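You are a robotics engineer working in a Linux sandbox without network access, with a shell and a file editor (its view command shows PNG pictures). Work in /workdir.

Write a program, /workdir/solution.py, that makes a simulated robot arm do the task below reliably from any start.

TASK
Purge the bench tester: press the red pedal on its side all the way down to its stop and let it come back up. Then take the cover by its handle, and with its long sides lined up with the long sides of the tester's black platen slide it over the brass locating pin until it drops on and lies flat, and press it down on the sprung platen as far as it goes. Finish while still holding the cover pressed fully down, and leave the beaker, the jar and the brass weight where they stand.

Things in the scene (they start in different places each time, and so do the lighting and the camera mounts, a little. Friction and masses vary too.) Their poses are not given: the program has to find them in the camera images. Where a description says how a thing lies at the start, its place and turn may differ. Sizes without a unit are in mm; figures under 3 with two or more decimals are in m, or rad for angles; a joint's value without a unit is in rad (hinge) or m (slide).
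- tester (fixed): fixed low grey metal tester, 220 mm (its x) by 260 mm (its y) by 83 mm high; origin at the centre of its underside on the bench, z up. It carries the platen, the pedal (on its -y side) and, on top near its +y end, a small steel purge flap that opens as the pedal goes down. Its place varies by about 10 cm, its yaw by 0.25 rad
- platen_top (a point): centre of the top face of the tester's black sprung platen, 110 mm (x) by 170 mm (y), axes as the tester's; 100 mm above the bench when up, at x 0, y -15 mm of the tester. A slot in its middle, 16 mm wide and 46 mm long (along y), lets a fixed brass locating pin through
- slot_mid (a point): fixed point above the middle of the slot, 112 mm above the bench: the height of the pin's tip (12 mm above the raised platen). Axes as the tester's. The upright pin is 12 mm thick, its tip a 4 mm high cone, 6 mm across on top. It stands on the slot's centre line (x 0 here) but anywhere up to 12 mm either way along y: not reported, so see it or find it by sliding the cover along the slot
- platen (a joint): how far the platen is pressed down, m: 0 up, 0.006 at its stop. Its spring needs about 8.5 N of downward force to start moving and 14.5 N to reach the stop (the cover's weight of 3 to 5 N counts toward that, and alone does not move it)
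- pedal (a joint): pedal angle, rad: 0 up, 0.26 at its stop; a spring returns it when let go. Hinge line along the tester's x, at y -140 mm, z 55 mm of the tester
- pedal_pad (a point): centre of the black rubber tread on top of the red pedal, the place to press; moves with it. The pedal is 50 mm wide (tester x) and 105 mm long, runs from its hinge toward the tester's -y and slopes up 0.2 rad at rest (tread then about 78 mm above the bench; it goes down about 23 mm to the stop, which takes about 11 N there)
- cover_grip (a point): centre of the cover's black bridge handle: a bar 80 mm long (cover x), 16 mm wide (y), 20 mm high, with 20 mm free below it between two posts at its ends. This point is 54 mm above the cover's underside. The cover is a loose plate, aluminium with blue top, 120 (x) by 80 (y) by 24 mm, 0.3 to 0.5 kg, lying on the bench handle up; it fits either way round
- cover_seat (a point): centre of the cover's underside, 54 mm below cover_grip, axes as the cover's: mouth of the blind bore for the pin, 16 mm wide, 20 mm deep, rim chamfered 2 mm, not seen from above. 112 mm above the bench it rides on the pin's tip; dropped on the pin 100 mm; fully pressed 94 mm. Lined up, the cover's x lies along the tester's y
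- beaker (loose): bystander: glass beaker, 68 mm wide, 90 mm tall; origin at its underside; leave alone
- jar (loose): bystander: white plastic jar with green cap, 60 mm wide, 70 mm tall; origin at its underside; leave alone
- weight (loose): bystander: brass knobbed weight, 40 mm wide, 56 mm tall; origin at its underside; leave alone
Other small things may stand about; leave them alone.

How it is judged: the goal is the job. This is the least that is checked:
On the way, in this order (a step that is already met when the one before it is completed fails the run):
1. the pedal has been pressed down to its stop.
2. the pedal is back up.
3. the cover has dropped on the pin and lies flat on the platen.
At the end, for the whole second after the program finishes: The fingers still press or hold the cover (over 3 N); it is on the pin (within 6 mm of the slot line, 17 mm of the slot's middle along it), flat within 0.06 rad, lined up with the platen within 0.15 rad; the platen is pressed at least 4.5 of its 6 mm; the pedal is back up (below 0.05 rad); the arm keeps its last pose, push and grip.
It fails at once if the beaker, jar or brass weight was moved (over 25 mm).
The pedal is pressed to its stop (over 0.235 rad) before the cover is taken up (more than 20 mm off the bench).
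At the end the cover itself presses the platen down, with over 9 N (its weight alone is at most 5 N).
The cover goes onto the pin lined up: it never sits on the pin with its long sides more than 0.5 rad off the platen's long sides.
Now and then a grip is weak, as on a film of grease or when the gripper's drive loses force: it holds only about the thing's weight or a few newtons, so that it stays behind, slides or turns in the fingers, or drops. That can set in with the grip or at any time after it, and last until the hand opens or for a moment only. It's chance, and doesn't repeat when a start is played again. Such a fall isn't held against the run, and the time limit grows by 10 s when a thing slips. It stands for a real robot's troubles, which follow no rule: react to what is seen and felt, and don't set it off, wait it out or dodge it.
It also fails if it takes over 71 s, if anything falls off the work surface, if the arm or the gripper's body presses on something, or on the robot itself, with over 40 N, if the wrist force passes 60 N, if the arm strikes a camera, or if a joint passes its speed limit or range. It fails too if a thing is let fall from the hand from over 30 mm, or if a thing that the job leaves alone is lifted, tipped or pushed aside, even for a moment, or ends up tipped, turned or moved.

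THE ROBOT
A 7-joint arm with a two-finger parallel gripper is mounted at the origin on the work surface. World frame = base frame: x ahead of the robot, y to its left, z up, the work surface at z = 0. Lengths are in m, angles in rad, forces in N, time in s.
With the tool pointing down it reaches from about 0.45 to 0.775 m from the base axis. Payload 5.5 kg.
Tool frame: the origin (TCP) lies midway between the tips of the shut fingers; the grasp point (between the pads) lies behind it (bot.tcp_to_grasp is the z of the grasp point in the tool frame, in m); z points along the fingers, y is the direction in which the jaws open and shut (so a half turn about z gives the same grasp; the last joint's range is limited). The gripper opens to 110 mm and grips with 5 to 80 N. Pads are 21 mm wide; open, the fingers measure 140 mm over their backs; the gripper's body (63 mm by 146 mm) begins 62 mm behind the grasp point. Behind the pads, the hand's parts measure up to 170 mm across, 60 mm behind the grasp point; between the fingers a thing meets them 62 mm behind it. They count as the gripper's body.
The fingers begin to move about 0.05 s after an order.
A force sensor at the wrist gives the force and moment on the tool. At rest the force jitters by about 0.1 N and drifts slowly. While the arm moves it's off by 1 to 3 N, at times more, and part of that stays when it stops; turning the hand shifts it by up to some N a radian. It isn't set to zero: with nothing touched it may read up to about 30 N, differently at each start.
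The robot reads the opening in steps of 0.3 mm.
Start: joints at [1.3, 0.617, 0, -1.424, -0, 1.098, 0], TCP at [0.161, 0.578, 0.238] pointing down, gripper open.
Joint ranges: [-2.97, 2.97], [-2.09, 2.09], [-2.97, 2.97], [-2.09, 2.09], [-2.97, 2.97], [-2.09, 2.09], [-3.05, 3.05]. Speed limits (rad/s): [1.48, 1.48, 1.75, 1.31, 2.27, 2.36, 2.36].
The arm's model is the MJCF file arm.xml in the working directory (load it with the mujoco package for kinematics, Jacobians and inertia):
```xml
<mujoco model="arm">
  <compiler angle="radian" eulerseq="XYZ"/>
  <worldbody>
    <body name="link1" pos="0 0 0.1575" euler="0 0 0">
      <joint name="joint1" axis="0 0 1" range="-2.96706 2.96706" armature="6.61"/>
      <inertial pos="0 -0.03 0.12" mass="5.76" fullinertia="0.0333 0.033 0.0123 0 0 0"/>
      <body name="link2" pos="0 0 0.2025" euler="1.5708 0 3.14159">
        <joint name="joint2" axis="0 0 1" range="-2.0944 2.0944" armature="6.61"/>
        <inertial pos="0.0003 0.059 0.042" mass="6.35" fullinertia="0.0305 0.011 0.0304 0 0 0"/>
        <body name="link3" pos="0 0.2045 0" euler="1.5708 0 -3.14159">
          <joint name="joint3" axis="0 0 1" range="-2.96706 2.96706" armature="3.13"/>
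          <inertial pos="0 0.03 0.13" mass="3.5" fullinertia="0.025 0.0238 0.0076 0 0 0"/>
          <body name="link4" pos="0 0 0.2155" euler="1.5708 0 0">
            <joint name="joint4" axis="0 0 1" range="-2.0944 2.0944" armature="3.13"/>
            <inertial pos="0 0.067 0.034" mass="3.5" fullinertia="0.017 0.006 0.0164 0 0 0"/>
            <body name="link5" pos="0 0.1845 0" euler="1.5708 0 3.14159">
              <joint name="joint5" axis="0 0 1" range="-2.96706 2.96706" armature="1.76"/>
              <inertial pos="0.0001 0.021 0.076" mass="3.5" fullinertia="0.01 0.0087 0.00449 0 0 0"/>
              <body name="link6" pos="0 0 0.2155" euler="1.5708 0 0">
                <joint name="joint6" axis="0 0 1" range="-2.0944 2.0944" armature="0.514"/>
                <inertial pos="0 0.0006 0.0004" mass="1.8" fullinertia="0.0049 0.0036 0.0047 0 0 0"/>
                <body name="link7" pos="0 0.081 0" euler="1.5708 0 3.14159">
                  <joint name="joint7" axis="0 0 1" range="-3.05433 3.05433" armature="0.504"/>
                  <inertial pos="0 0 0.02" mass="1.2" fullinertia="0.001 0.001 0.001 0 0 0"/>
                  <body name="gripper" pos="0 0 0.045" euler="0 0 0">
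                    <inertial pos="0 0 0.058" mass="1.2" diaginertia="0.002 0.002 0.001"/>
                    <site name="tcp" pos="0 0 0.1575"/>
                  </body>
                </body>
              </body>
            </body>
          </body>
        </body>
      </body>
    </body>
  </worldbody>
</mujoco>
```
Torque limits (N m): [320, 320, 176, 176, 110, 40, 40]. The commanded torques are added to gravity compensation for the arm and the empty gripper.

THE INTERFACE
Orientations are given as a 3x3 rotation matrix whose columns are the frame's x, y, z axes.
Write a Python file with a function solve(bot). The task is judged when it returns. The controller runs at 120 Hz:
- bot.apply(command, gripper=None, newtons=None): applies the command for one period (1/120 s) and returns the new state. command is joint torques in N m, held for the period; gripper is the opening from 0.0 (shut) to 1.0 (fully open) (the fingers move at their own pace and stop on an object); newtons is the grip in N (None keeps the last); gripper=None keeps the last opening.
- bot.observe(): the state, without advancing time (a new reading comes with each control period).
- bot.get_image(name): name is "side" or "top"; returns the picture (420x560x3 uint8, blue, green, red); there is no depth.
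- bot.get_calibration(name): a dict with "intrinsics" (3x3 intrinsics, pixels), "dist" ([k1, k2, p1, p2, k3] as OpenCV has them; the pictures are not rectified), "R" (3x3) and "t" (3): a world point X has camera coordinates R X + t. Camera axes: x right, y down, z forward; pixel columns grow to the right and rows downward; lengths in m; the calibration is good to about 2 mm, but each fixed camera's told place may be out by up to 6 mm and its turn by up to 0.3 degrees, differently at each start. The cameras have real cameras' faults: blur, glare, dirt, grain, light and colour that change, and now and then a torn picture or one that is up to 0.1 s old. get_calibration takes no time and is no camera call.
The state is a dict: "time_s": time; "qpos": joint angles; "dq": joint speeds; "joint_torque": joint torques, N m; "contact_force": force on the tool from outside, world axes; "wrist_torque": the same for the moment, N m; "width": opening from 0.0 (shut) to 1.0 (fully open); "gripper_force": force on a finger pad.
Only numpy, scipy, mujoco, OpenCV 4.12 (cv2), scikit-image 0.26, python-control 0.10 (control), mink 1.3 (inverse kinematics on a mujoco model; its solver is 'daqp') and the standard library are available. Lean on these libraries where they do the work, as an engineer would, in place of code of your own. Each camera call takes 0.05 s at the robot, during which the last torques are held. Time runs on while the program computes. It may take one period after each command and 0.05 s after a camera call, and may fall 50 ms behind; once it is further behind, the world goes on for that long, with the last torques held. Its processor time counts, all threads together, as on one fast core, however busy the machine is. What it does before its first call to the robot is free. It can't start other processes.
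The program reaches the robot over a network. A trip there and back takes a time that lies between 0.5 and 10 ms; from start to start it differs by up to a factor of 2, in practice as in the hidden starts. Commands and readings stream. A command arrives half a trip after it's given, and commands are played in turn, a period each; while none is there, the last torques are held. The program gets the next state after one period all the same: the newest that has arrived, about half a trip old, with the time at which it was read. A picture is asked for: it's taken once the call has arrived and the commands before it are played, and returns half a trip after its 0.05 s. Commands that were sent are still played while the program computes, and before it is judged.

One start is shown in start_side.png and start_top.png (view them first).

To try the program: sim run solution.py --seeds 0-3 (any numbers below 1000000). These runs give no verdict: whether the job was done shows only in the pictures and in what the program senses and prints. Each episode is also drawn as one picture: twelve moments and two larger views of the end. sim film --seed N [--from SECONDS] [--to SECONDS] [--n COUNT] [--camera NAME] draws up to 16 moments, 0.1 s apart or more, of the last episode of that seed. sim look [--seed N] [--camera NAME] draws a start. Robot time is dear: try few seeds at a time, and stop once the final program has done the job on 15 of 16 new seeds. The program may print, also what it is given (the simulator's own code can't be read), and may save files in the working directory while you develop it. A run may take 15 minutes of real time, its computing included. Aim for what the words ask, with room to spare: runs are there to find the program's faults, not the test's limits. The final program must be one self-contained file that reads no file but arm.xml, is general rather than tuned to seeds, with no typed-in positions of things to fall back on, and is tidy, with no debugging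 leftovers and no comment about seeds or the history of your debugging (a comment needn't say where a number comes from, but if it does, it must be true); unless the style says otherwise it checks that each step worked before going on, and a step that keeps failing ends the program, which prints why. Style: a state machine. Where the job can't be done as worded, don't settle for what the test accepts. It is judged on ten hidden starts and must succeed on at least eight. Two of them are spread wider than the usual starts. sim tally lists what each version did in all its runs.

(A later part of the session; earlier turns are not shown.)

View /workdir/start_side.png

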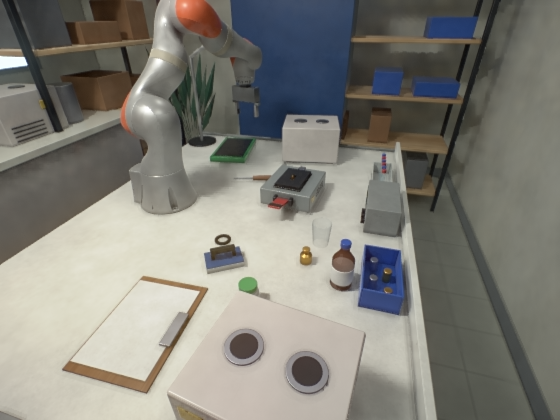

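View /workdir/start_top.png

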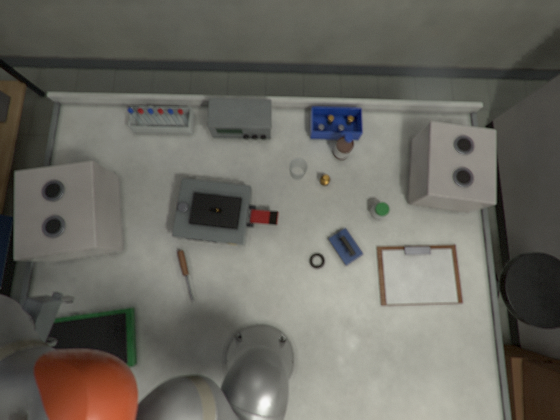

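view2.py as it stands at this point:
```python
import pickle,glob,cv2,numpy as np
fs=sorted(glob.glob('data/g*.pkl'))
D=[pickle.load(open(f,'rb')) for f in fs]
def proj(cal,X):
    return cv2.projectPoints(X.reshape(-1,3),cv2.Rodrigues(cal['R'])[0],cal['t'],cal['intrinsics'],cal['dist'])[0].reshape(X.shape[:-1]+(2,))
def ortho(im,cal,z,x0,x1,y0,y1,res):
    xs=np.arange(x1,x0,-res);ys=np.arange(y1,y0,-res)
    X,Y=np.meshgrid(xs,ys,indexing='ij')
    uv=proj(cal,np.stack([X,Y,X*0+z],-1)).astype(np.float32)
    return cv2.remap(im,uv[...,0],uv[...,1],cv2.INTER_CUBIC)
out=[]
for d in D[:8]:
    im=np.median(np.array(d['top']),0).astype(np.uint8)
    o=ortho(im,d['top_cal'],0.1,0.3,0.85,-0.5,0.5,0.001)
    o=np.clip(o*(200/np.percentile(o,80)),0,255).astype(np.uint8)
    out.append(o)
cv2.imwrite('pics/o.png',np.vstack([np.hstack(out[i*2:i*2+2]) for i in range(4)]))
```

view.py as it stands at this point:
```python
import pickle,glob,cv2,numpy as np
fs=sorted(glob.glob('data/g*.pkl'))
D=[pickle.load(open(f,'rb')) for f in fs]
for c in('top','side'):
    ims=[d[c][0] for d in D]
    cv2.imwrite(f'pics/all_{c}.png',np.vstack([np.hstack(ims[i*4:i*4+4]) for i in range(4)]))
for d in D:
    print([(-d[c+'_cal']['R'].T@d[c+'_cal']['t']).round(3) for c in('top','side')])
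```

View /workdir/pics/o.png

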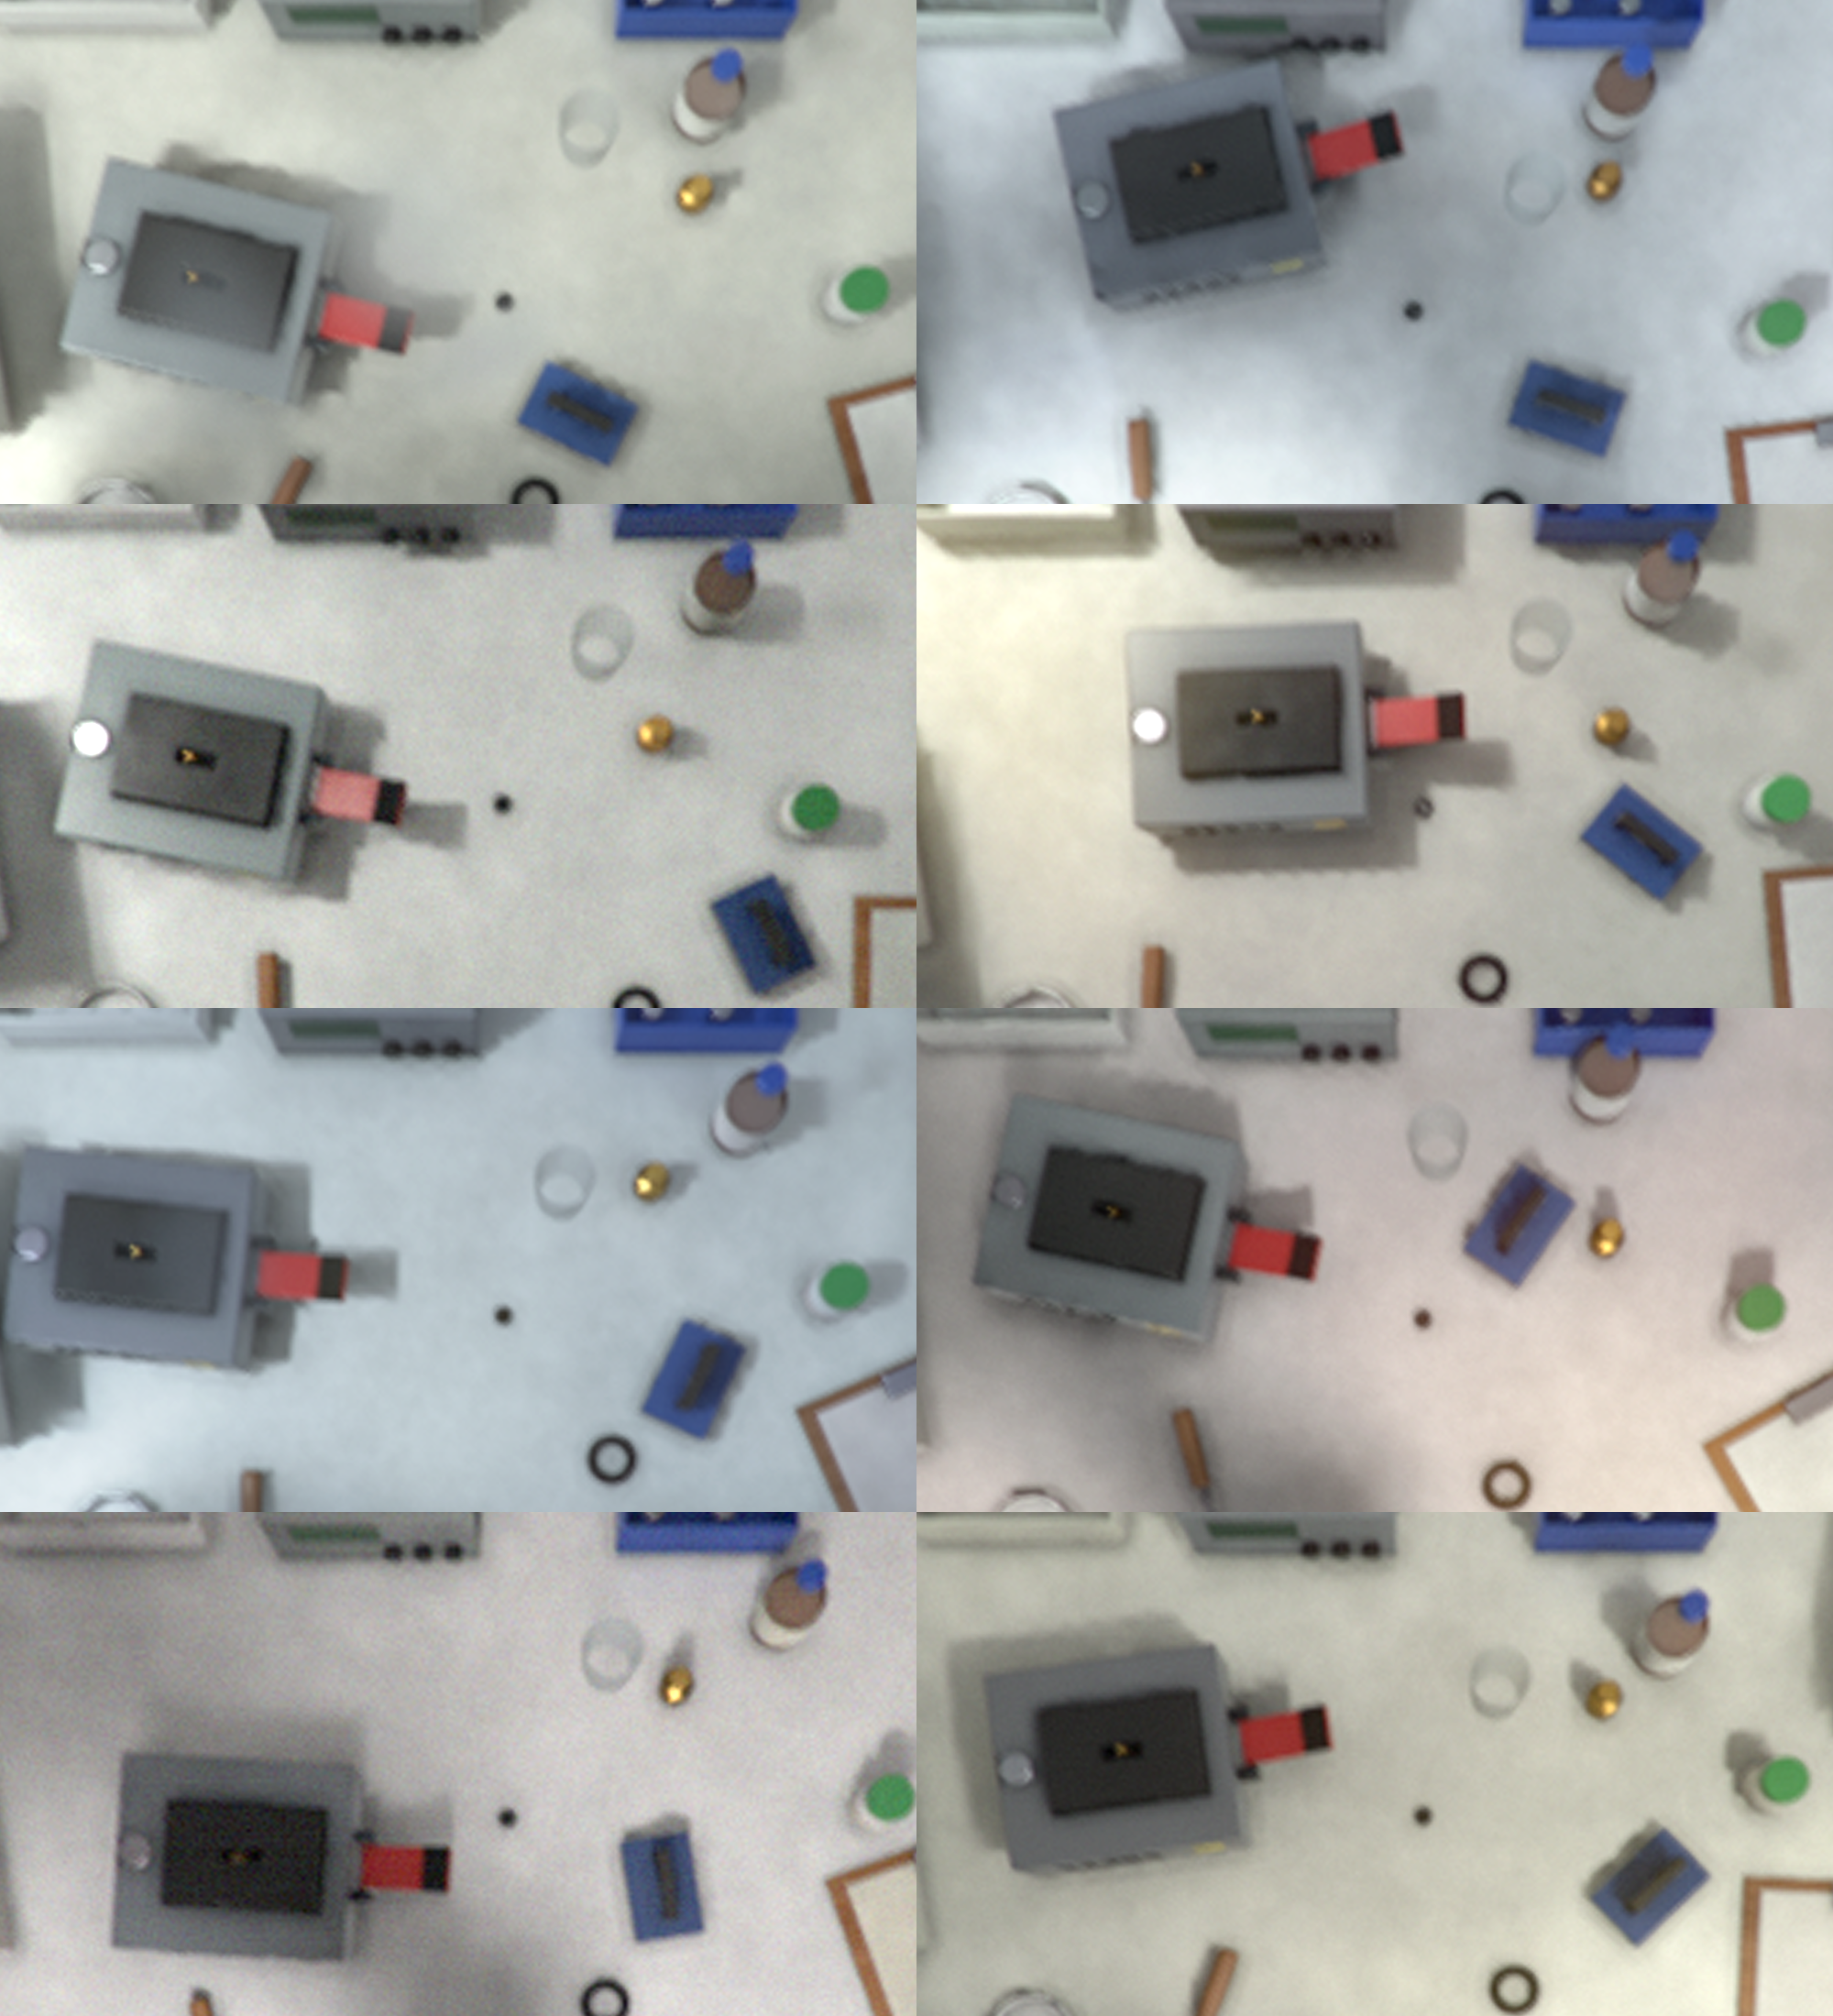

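```bash
cd /workdir; cat > view3.py <<'E'
exec(open('view2.py').read().split('out=[]')[0])
out=[]
for d in D:
    im=np.median(np.array(d['top']),0).astype(np.uint8)
    o=ortho(im,d['top_cal'],0.024,0.3,0.72,-0.5,0.0,0.002).astype(float)
    b=cv2.blur(np.log((o[...,0]+8)/(o[...,2]+8)),(35,35))
    i,j=np.unravel_index(b.argmax(),b.shape); p=np.array([0.72-i*.002,-j*.002,0.03])
    row=[]
    for c in('top','side'):
        im=np.mean(np.array(d[c]),0); u,v=proj(d[c+'_cal'],p).astype(int)
        cr=im[v-30:v+30,u-30:u+30]; cr=np.clip(cr*200/np.percentile(cr,80),0,255).astype(np.uint8)
        row.append(cv2.resize(cr,None,fx=4,fy=4,interpolation=cv2.INTER_CUBIC))
    out.append(np.hstack(row)); print(p, [np.round([np.mean(x) for x in d[c]],1) for c in ('top','side')])
cv2.imwrite('pics/o.png',np.vstack([np.hstack(out[i*4:i*4+4]) for i in range(4)]))
E
python view3.py
cat > ident.py <<'E'
import numpy as np, mujoco, pickle
m=mujoco.MjModel.from_xml_path('arm.xml'); d=mujoco.MjData(m)
def solve(bot):
    s=bot.observe(); q0=s['qpos'].copy(); log=[]; M=np.zeros((7,7))
    A=np.array([-.3,-.15,.15,.15,.2,.2,.5]); W=np.array([1.2,1.5,1.8,2.1,1.3,1.7,1.9])
    for k in range(120*8):
        t=k/120
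        qd=q0+A*(1-np.cos(W*t))/2; vd=A*W*np.sin(W*t)/2; ad=A*W*W*np.cos(W*t)/2
        d.qpos[:]=s['qpos']; mujoco.mj_forward(m,d); mujoco.mj_fullM(m,d,M) if False else None
        acc=ad+400*(qd-s['qpos'])+36*(vd-s['dq']); tau=np.zeros(7); mujoco.mj_mulM(m,d,tau,acc)
        log.append(dict(s,tau=tau,qd=qd,vd=vd,ad=ad))
        s=bot.apply(tau,gripper=(0. if 1<t<4 else .5 if t>4 else 1.),newtons=40)
    pickle.dump(log,open('ident.pkl','wb'))
E
sim run ident.py --seeds 0; python -c "import matplotlib; print(matplotlib.__version__)"; python -c "import mujoco; print(mujoco.__version__)"
```

View /workdir/pics/o.png

```text
[ 0.41  -0.118  0.03 ] [array([105.8, 105.8, 105.8, 105.8, 105.8, 105.8]), array([117.2, 117.2, 117.2, 117.2, 117.2, 117.2])]
[ 0.416 -0.2    0.03 ] [array([133.1, 133.1, 133.1, 133.1, 133.1, 133.1]), array([87.7, 87.7, 87.7, 87.7, 87.7, 87.7])]
[ 0.402 -0.344  0.03 ] [array([96.3, 96.3, 95.7, 96.5, 95.3, 96. ]), array([111.8, 111.8, 111.8, 111.8, 111.8, 111.8])]
[ 0.498 -0.292  0.03 ] [array([ 99.9,  99.8, 100. ,  99.9, 100. ,  99.9]), array([63.2, 63.1, 63.2, 63.2, 63.2, 63.2])]
[ 0.434 -0.262  0.03 ] [array([131.6, 131.6, 131.6, 131.6, 131.6, 131.6]), array([162. , 161.9, 161.9, 162. , 161.9, 161.9])]
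[ 0.61  -0.154  0.03 ] [array([97.9, 98.1, 96.7, 98.3, 96.2, 97.2]), array([54.5, 54.2, 54.3, 54.2, 54.1, 54.3])]
[ 0.468 -0.23   0.03 ] [array([104.1, 103.9, 105. , 103.7, 105.4, 104.6]), array([129.6, 127.9, 130.6, 128.8, 130.9, 130.3])]
[ 0.42 -0.3   0.03] [array([85.3, 87.3, 85.5, 85.8, 86.9, 85.2]), array([114.2, 114.2, 114.2, 114.2, 114.2, 114.2])]
[ 0.524 -0.242  0.03 ] [array([96.2, 96.4, 96.3, 96.2, 96.5, 96.2]), array([134.7, 134.6, 134.7, 134.6, 134.7, 134.7])]
[ 0.464 -0.322  0.03 ] [array([155.9, 155.9, 155.9, 156. , 156.1, 155.9]), array([103., 103., 103., 103., 103., 103.])]
[ 0.442 -0.188  0.03 ] [array([110.1, 110.1, 110.1, 110.1, 110.1, 110.1]), array([57.8, 57.9, 57.8, 57.8, 57.9, 57.8])]
[ 0.562 -0.218  0.03 ] [array([110.6, 110.6, 110.6, 110.6, 110.6, 110.6]), array([81.9, 82.1, 81.8, 82. , 82. , 81.8])]
[ 0.392 -0.324  0.03 ] [array([166. , 161.1, 168.9, 164.1, 167.2, 168.1]), array([100.9, 100.9, 101.4, 100.8, 101.2, 101.2])]
[ 0.606 -0.134  0.03 ] [array([93.9, 94. , 94. , 94. , 94. , 93.9]), array([53.7, 53.7, 53.7, 53.7, 53.7, 53.7])]
[ 0.516 -0.19   0.03 ] [array([112.6, 110.5, 109.9, 112.8, 106.9, 111.4]), array([159.9, 159.9, 159.9, 160. , 159.9, 160. ])]
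[ 0.534 -0.234  0.03 ] [array([97.8, 97.8, 97.8, 97.8, 97.8, 97.8]), array([95. , 95. , 95.1, 95. , 95.1, 95. ])]
seed 0: ran (9.3 s)
  peaks (forces smoothed over 0.04 s; joint_speed as a share of its limit): {'wrist_N': 6.88, 'joint_speed': 0.2}
seed 0 drawn, picture: /workdir/pics/film_17_0.png
1 run
3.11.2
3.10.0
```

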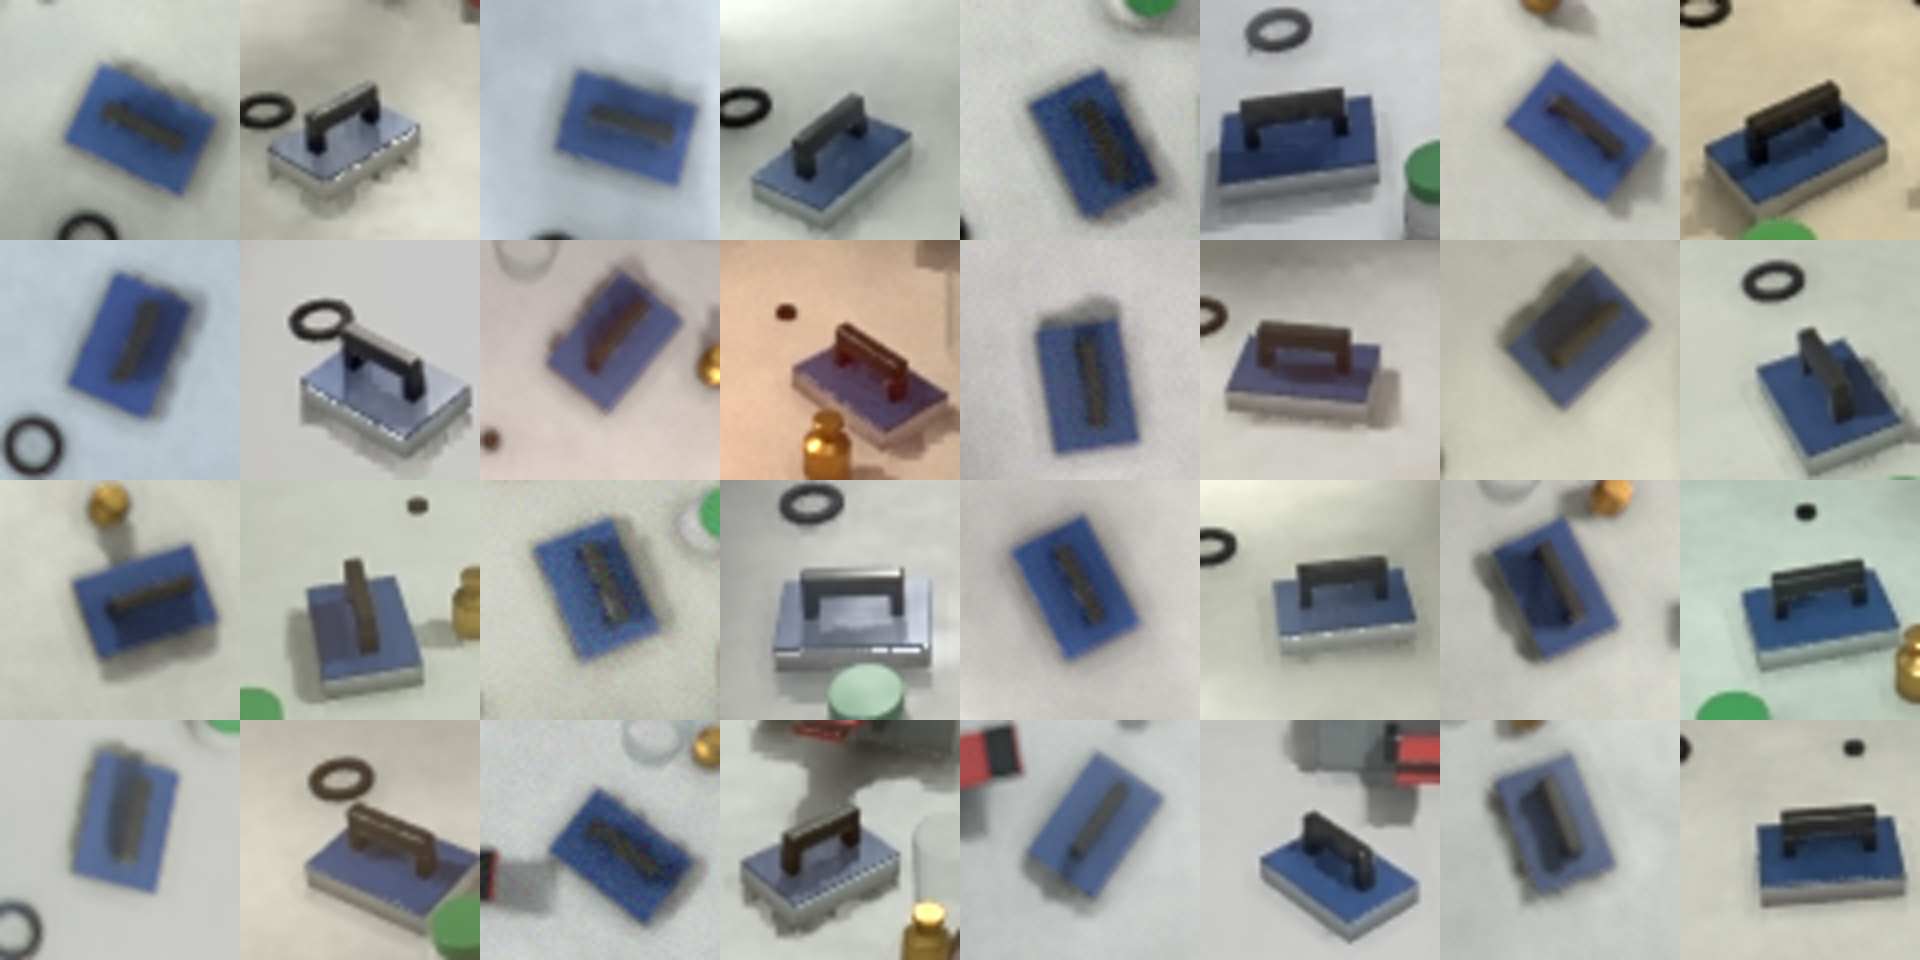

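```bash
cd /workdir; cat > pid.py <<'E'
import pickle,numpy as np,mujoco,matplotlib; matplotlib.use('Agg'); import matplotlib.pyplot as P
L=pickle.load(open('ident.pkl','rb')); g=lambda k:np.array([l[k] for l in L]); t=g('time_s')
m=mujoco.MjModel.from_xml_path('arm.xml'); m.opt.gravity[:]=0; d=mujoco.MjData(m)
T=[]
for l in L:
    d.qpos[:]=l['qd'];d.qvel[:]=l['vd'];d.qacc[:]=l['ad'];mujoco.mj_inverse(m,d);T.append(d.qfrc_inverse.copy())
r=g('tau')-np.array(T)
f,a=P.subplots(4,4,figsize=(20,14));a=a.ravel()
for j in range(7): a[j].plot(g('dq')[:,j],r[:,j],'.',ms=2);a[j].set_title(f'j{j+1}')
a[7].plot(t,g('qd')-g('qpos'));a[8].plot(t,g('contact_force')-g('contact_force')[0]);a[9].plot(t,g('wrist_torque'));a[10].plot(t,g('width'));a[11].plot(t,g('gripper_force'));a[12].plot(np.diff(t));a[13].plot(t,g('tau'))
P.tight_layout();P.savefig('pics/p.png',dpi=80)
E
python pid.py
```

View /workdir/pics/p.png

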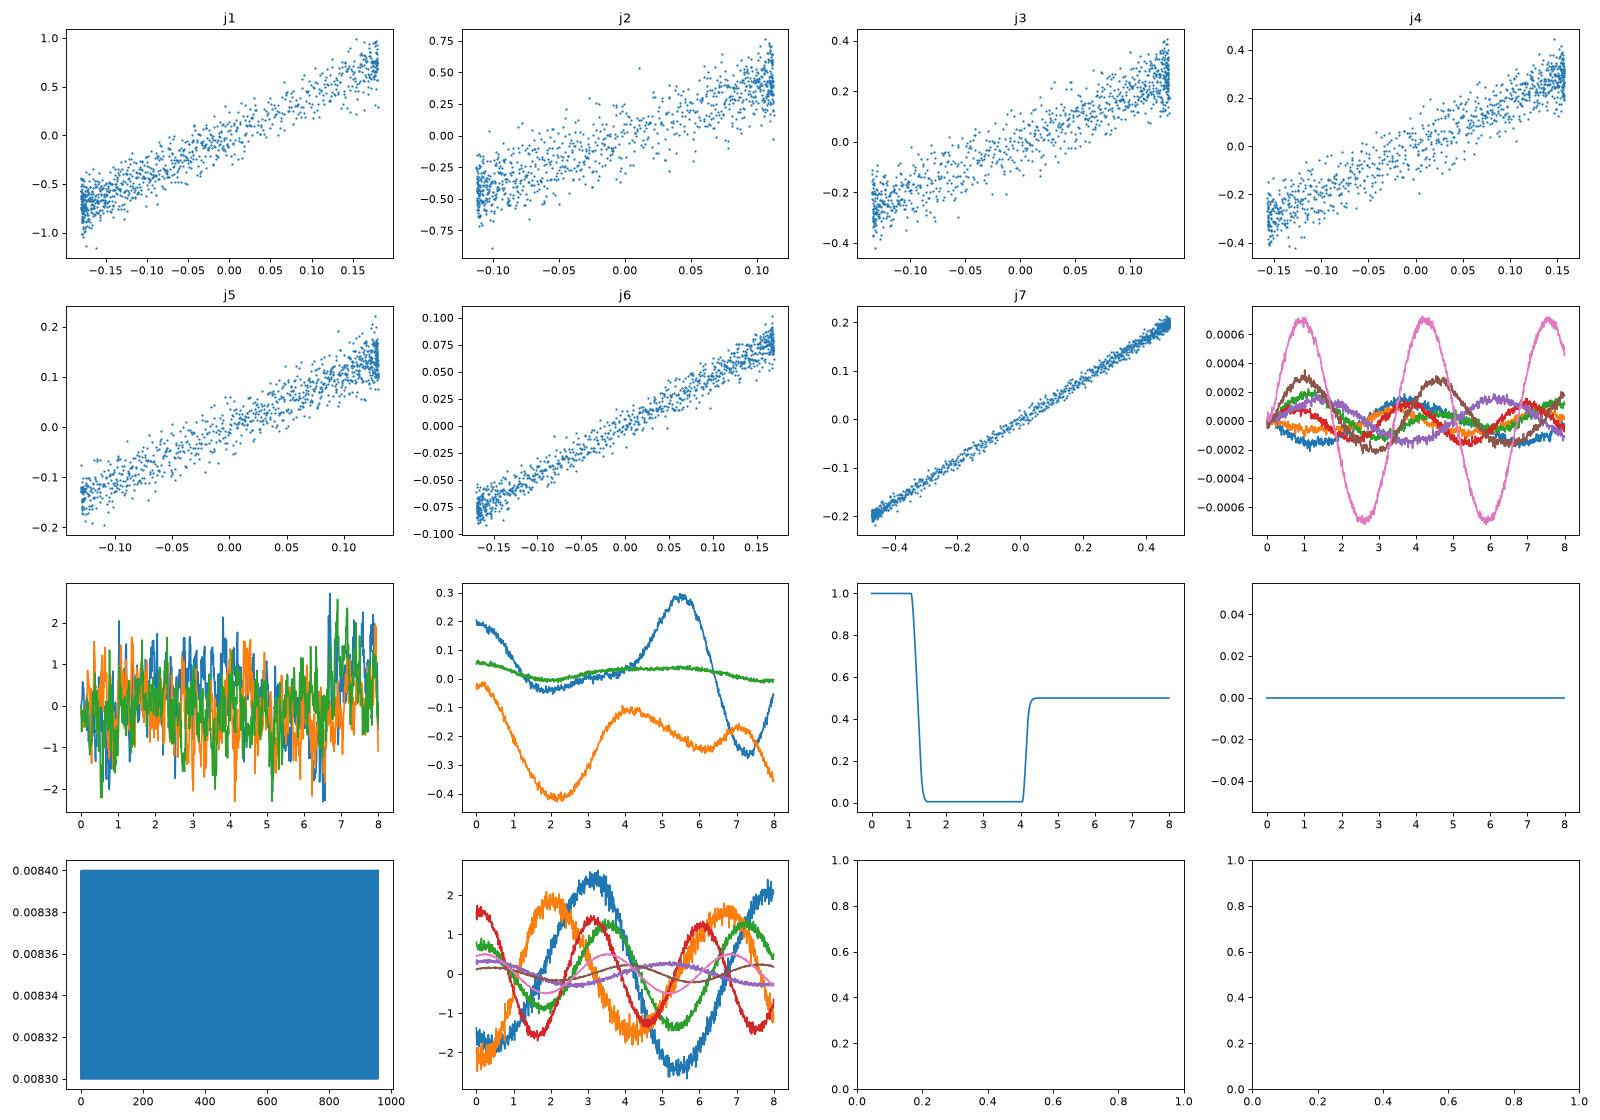

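```bash
cd /workdir; cat > vis.py <<'E'
import itertools

import cv2
import mujoco
import numpy as np
from scipy.linalg import eigh
from scipy.optimize import least_squares
from scipy.spatial.transform import Rotation

cv2.setNumThreads(1)

# ---------------------------------------------------------------- geometry

PLATEN_Y = -0.015         # platen centre in the tester frame
PLATEN_Z = 0.100
PLATEN_TRAVEL = 0.006
PIN_TIP_Z = 0.112
PIN_RANGE = 0.012
HINGE = np.array([0.0, -0.140, 0.055])
PEDAL_SLOPE = 0.2
TREAD_ARM = 0.088         # from the hinge to the tread
PLATE_Z = 0.024           # cover frame: origin at the centre of its underside
GRIP_Z = 0.054
BAR_WIDTH = 0.016


def rotation(pose):
    """A pose is (x, y, z, tilt about world x, tilt about world y, yaw)."""
    c, s = np.cos(pose[5]), np.sin(pose[5])
    tilt = cv2.Rodrigues(np.array([pose[3], pose[4], 0.0]))[0]
    return tilt @ np.array([[c, -s, 0.0], [s, c, 0.0], [0.0, 0.0, 1.0]])


def to_world(pose, points):
    return np.asarray(points) @ rotation(pose).T + pose[:3]


def box(x, y, z):
    return np.array(list(itertools.product(x, y, z)))


def on_pedal(across, along):
    """Points on the raised pedal's upper face, in the tester frame."""
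    slope = Rotation.from_rotvec([-PEDAL_SLOPE, 0, 0])
    return HINGE + slope.apply(box(across, -np.asarray(along), [0.005]))


# Convex parts of even colour, in the order in which they hide each other.
TESTER_PARTS = [
    box([-0.055, 0.055], [-0.100, 0.070], [0.088, PLATEN_Z]),
    box([-0.055, 0.055], [-0.100, 0.070], [PLATEN_Z]),
    on_pedal([-0.025, 0.025], [0.005, 0.105]),
    on_pedal([-0.025, 0.025], [0.076, 0.100]),
]
COVER_PARTS = [
    box([-0.060, 0.060], [-0.040, 0.040], [0.0, PLATE_Z]),
    box([-0.060, 0.060], [-0.040, 0.040], [PLATE_Z]),
    box([-0.040, -0.028], [-0.008, 0.008], [PLATE_Z, 0.044]),
    box([0.028, 0.040], [-0.008, 0.008], [PLATE_Z, 0.044]),
    box([-0.040, 0.040], [-0.008, 0.008], [0.044, 0.064]),
    box([-0.040, 0.040], [-0.008, 0.008], [0.064]),
]


class Failure(Exception):
    """A step did not work; the message says why."""


# ------------------------------------------------------------------ vision

class View:
    """A white-balanced picture with its calibration."""

    CELL = 0.003
    XS = np.arange(0.20, 0.86, CELL)
    YS = np.arange(-0.56, 0.56, CELL)

    def __init__(self, frames, calibration):
        self.K, self.dist = calibration["intrinsics"], calibration["dist"]
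        self.R, self.t = calibration["R"], calibration["t"]
        self.centre = -self.R.T @ self.t
        self.shift = np.zeros(2)
        image = np.median(frames, axis=0).astype(np.float32)
        bench = box(self.XS[::8], self.YS[::8], [0.0])
        image /= np.median(self.sample(image, bench), axis=0) + 1e-3
        b, g, r = cv2.split(image)
        total = b + g + r + 0.15
        self.image = image
        self.light = np.log(total / 3)
        self.blue = (b - r) / total
        self.red = (r - np.maximum(g, b)) / total
        self.features = cv2.merge([0.25 * self.light, self.blue, (r - g) / total])

    def project(self, points):
        """Pixels of world points, with OpenCV's lens model."""
        cam = np.asarray(points) @ self.R.T + self.t
        x, y = cam[..., 0] / cam[..., 2], cam[..., 1] / cam[..., 2]
        k1, k2, p1, p2, k3 = self.dist
        r2 = x * x + y * y
        radial = 1 + r2 * (k1 + r2 * (k2 + r2 * k3))
        u = x * radial + 2 * p1 * x * y + p2 * (r2 + 2 * x * x)
        v = y * radial + 2 * p2 * x * y + p1 * (r2 + 2 * y * y)
        return np.stack([u, v], -1) * np.diag(self.K)[:2] + self.K[:2, 2] + self.shift

    def sample(self, channel, points):
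        uv = np.atleast_3d(self.project(points).reshape(-1, points.shape[-2], 2)).astype(np.float32)
        values = cv2.remap(channel, uv, None, cv2.INTER_LINEAR, borderMode=cv2.BORDER_REPLICATE)
        return values.reshape(points.shape[:-1] + channel.shape[2:])

    def at_height(self, point, z):
        """The point at height z on the line of sight through a world point."""
        ray = point - self.centre
        return self.centre + ray * (z - self.centre[2]) / ray[2]

    def blobs(self, channel, threshold, z):
        """Rectangles (centre, long side, short side, yaw of the long side) round coloured patches."""
        x, y = np.meshgrid(self.XS, self.YS)
        plan = self.sample(channel, np.dstack([x, y, np.full_like(x, z)]))
        mask = (cv2.GaussianBlur(plan, (0, 0), 1.0) > threshold).astype(np.uint8)
        mask = cv2.morphologyEx(mask, cv2.MORPH_CLOSE, np.ones((5, 5), np.uint8))
        for contour in cv2.findContours(mask, cv2.RETR_EXTERNAL, cv2.CHAIN_APPROX_SIMPLE)[0]:
            (i, j), (a, b), angle = cv2.minAreaRect(contour)
            centre = np.array([self.XS[0] + i * self.CELL, self.YS[0] + j * self.CELL, z])
            yaw = np.radians(angle) + (0.0 if a >= b else np.pi / 2)
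            yield centre, (max(a, b) + 1) * self.CELL, (min(a, b) + 1) * self.CELL, yaw


class Patch:
    """The pixels round a model, for comparing a drawing of the model with the picture."""

    def __init__(self, view, parts, pose):
        self.view, self.parts = view, parts
        corners = view.project(to_world(pose, np.vstack(parts)))
        size = np.array(view.light.shape[::-1])
        low = np.clip(corners.min(0).astype(int) - 9, 0, size - 2)
        high = np.clip(corners.max(0).astype(int) + 10, low + 2, size)
        seen = view.features[low[1]:high[1], low[0]:high[0]]
        self.pixels = np.mgrid[low[1]:high[1], low[0]:high[0]][::-1].reshape(2, -1).astype(float)
        inside = (self.draw(pose)[1] < 0.5).reshape(seen.shape[:2]).astype(np.uint8)
        distance = cv2.distanceTransform(1 - inside, cv2.DIST_L2, 3)
        outside = cv2.merge([(distance > 2).astype(np.float32)] * 3)
        around = (cv2.GaussianBlur(seen * outside, (0, 0), 2.0)
                  + 1e-3 * np.median(seen[distance > 2], axis=0))
        around /= cv2.GaussianBlur(outside, (0, 0), 2.0) + 1e-3
        keep = distance.ravel() < 4
        self.pixels = self.pixels[:, keep]
        self.seen, self.around = seen.reshape(-1, 3)[keep], around.reshape(-1, 3)[keep]

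    def draw(self, pose, shift=0.0):
        """How much of each pixel each part fills, and how much is left for the background."""
        layers, clear = [], np.ones(self.pixels.shape[1])
        corners = self.view.project(to_world(pose, np.vstack(self.parts))) + shift
        ends = np.cumsum([len(part) for part in self.parts])[:-1]
        for points in reversed(np.split(corners, ends)):
            hull = points[cv2.convexHull(points.astype(np.float32), returnPoints=False).ravel()]
            edges = np.roll(hull, -1, axis=0) - hull
            normals = edges[:, ::-1] * [1, -1] / (np.hypot(*edges.T)[:, None] + 1e-9)
            outside = (normals @ self.pixels - (normals * hull).sum(1)[:, None]).max(0)
            fill = 0.5 - 0.5 * np.tanh(outside)
            layers.append(fill * clear)
            clear = clear * (1 - fill)
        return np.array(layers).T, clear

    def residual(self, pose, shift=0.0):
        """Picture minus drawing, each part having the colour that suits it best."""
        layers, clear = self.draw(pose, shift)
        target = self.seen - clear[:, None] * self.around
        colours = np.linalg.solve(layers.T @ layers + 0.1 * np.eye(len(self.parts)), layers.T @ target)
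        return (target - layers @ colours).ravel()

    def match(self, pose):
        """The share of the patch's contrast that the model explains."""
        return 1 - np.sum(self.residual(pose) ** 2) / np.sum((self.seen - self.around) ** 2)


FLAT, FREE = [0, 1, 5], [0, 1, 2, 3, 4, 5]


def robust_fit(residual, start, scale):
    return least_squares(lambda x: residual(x * scale), start / scale, loss="soft_l1", f_scale=0.04,
                         max_nfev=8, xtol=1e-4, ftol=1e-3).x * scale


def fit_pose(views, parts, pose, free, rounds=2):
    """Adjusts the free coordinates of a pose until the model matches the pictures."""
    scale = np.array([0.003, 0.003, 0.003, 0.05, 0.05, 0.05])[free]
    for _ in range(rounds):
        patches = [Patch(view, parts, pose) for view in views]

        def moved(step, base=pose):
            result = base.copy()
            result[free] += step
            return result

        step = robust_fit(lambda d: np.concatenate([p.residual(moved(d)) for p in patches]),
                          np.zeros(len(free)), scale)
        pose = moved(step)
    return pose


def find_tester(top):
    """The tester's pose: a red patch of the pedal's size with a dark platen beside it."""
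    red_centre = on_pedal([0.0], [0.040])[0]
    platen = box(np.linspace(-0.045, 0.045, 5), np.linspace(-0.090, 0.060, 7), [PLATEN_Z])
    rim = box([-0.075, 0.075], np.linspace(-0.100, 0.070, 9), [0.083])
    best_score, best = 0.0, None
    for threshold in (0.06, 0.12, 0.2):
        for centre, long, short, _ in top.blobs(top.red, threshold, red_centre[2]):
            if not (0.055 < long < 0.125 and 0.035 < short < 0.075):
                continue
            for yaw in np.arange(-np.pi, np.pi, 0.04):
                pose = np.array([0, 0, 0, 0, 0, yaw])
                pose[:3] = centre - to_world(pose, red_centre)
                dark, grey = (top.sample(top.light, to_world(pose, p)).mean() for p in (platen, rim))
                score = grey - 1.5 * dark
                if score > best_score:
                    best_score, best = score, pose
    if best is None:
        raise Failure("the tester is not seen")
    pose = fit_pose([top], TESTER_PARTS, best, FLAT, rounds=3)
    return pose


def find_pin(top, tester):
    """The pin's tip: the brass spot on the slot's centre line, or the slot's middle if none shows."""
    along = np.linspace(-PIN_RANGE - 0.006, PIN_RANGE + 0.006, 37)
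    points = box(np.linspace(-0.004, 0.004, 5), PLATEN_Y + along, [PLATEN_Z + 0.007])
    b, _, r = top.sample(top.image, to_world(tester, points)).reshape(5, -1, 3).mean(0).T
    brass = r - b - np.min(r - b)
    weights = np.maximum(brass - 0.5 * brass.max(), 0)
    y = np.average(along, weights=weights) if brass.max() > 0.03 else 0.0
    return to_world(tester, [0.0, PLATEN_Y + np.clip(y, -PIN_RANGE, PIN_RANGE), PIN_TIP_Z])


def cover_candidates(top):
    found = []
    for threshold in (0.12, 0.2, 0.06, 0.03):
        for centre, long, short, yaw in top.blobs(top.blue, threshold, PLATE_Z):
            if 0.085 < long < 0.155 and 0.050 < short < 0.110:
                if all(np.linalg.norm(centre - c) > 0.02 for c, _ in found):
                    found.append((centre, yaw))
    return found


def find_cover_on_bench(top):
    poses = [fit_pose([top], COVER_PARTS, np.array([c[0], c[1], 0, 0, 0, yaw]), FLAT)
             for c, yaw in cover_candidates(top)]
    return poses
E
cat > tv.py <<'E'
import pickle,glob,time
from vis import *
D=[pickle.load(open(f,'rb')) for f in sorted(glob.glob('data/g*.pkl'))]
def crop(view,parts,pose,half,k,extra=None):
    c=view.project(to_world(pose,np.vstack(parts).mean(0))).astype(int); o=c-half
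    im=np.clip(view.image[o[1]:o[1]+2*half,o[0]:o[0]+2*half]*190,0,255).astype(np.uint8)
    im=cv2.resize(im,None,fx=k,fy=k,interpolation=cv2.INTER_CUBIC)
    for p in parts:
        uv=((view.project(to_world(pose,p))-o+.5)*k-.5).astype(np.int32)
        cv2.polylines(im,[cv2.convexHull(uv)],True,(0,255,0),1)
    if extra is not None: cv2.circle(im,tuple(((view.project(extra)-o+.5)*k-.5).astype(int).tolist()),3,(0,0,255),1)
    return im
if __name__=='__main__':
  out=[]
  for d in D:
    t0=time.process_time()
    top=View(d['top'][:5],d['top_cal']); side=View(d['side'][:5],d['side_cal']); t1=time.process_time()
    T=find_tester(top); pin=find_pin(top,T); t2=time.process_time()
    C=find_cover_on_bench(top); t3=time.process_time()
    ms=[Patch(top,COVER_PARTS,c).match(c) for c in C]; c=C[np.argmax(ms)]
    f1=fit_pose([top],COVER_PARTS,c,[0,1,3,4,5]); f2=fit_pose([top,side],COVER_PARTS,c,FREE,3);t4=time.process_time()
    print(T[FLAT].round(3),round(Patch(top,TESTER_PARTS,T).match(T),2),'pin',round(1e3*((pin-T[:3])@rotation(T))[1]+15,1),c[FLAT].round(3),np.round(ms,2),'tilt1',f1[3:5].round(2),'2cam',((f2-c)[:3]*1e3).round(0),f2[3:5].round(2),np.diff([t0,t1,t2,t3,t4]).round(2))
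    out.append(np.hstack([crop(top,TESTER_PARTS,T,50,3,pin),crop(top,COVER_PARTS,c,30,5)]))
  cv2.imwrite('pics/o.png',np.vstack([np.hstack(out[i*3:i*3+3]) for i in range(5)]))
E
OMP_NUM_THREADS=1 python tv.py
```

View /workdir/pics/o.png

```text
[ 0.552  0.291 -0.276] 0.92 pin 11.6 [ 0.403 -0.135  1.114] [0.98] tilt1 [ 0.02 -0.02] 2cam [-1. -1.  3.] [-0.01  0.  ] [0.11 0.15 0.04 0.17]
[0.657 0.21  0.231] 0.97 pin -3.5 [ 0.411 -0.219  1.236] [0.98] tilt1 [ 0.02 -0.02] 2cam [  2.  -3. -15.] [-0.02 -0.01] [0.09 0.16 0.06 0.19]
[ 0.573  0.299 -0.2  ] 0.82 pin 8.3 [ 0.384 -0.354  0.451] [0.95] tilt1 [ 0.02 -0.05] 2cam [ 1. -2. -4.] [-0.03 -0.02] [0.09 0.11 0.04 0.12]
[0.611 0.142 0.049] 0.92 pin -0.8 [ 0.49  -0.307  0.896] [0.99] tilt1 [-0.03  0.  ] 2cam [ 3. -0. -5.] [-0.04 -0.  ] [0.08 0.14 0.04 0.14]
[ 0.584  0.367 -0.104] 0.95 pin -2.4 [ 0.454 -0.272  2.699] [0.97] tilt1 [ 0.   -0.02] 2cam [ 0. -1. -1.] [-0.04 -0.01] [0.07 0.14 0.04 0.11]
[ 0.631  0.302 -0.208] 0.96 pin -4.7 [ 0.635 -0.162  2.545] [0.95] tilt1 [-0.06 -0.05] 2cam [ 3. -0. -6.] [-0.   -0.01] [0.08 0.14 0.04 0.14]
[ 0.476  0.253 -0.059] 0.85 pin -0.4 [ 0.449 -0.232  0.16 ] [0.97] tilt1 [-0.  0.] 2cam [ 3. -0. -2.] [-0.01 -0.02] [0.08 0.13 0.04 0.1 ]
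[0.586 0.292 0.145] 0.95 pin -3.5 [ 0.449 -0.316  2.327] [0.92] tilt1 [-0.1 -0. ] 2cam [-2. -4. -7.] [-0.06  0.02] [0.07 0.14 0.05 0.15]
[ 0.564  0.291 -0.116] 0.93 pin 8.6 [ 0.529 -0.261  1.995] [0.96] tilt1 [-0.02 -0.01] 2cam [-0. -1. -1.] [-0.02 -0.01] [0.07 0.15 0.04 0.11]
[0.559 0.257 0.145] 0.88 pin 10.3 [ 0.481 -0.318  0.324] [0.94] tilt1 [-0.02  0.06] 2cam [-3. -1.  1.] [-0.02  0.05] [0.07 0.13 0.04 0.11]
[ 0.566  0.256 -0.189] 0.94 pin -8.3 [ 0.457 -0.181  0.491] [0.99] tilt1 [-0.01  0.01] 2cam [0. 0. 4.] [-0.01 -0.  ] [0.07 0.13 0.04 0.11]
[ 0.674  0.226 -0.157] 0.94 pin -8.7 [ 0.58  -0.21   0.442] [0.93] tilt1 [ 0.05 -0.05] 2cam [-3. -2. -3.] [-0.02 -0.  ] [0.07 0.13 0.04 0.13]
[ 0.553  0.271 -0.234] 0.97 pin 8.3 [ 0.415 -0.327  2.884] [0.96] tilt1 [-0.02 -0.02] 2cam [ 2. -1. -3.] [-0.   -0.01] [0.05 0.14 0.04 0.11]
[ 0.593  0.211 -0.114] 0.9 pin 12.0 [ 0.595 -0.151  0.902] [0.96] tilt1 [-0.04  0.02] 2cam [-2. -2.  4.] [-0.02 -0.02] [0.08 0.14 0.04 0.14]
[0.547 0.114 0.192] 0.94 pin -0.1 [ 0.533 -0.201  2.547] [0.97] tilt1 [0.01 0.01] 2cam [  1.  -2. -13.] [-0.02 -0.01] [0.07 0.15 0.04 0.15]
[ 0.567  0.349 -0.219] 0.94 pin -9.5 [ 0.553 -0.225  0.366] [0.92 0.48] tilt1 [0.06 0.06] 2cam [ 1. -1. -7.] [-0.02  0.  ] [0.07 0.15 0.09 0.14]
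```

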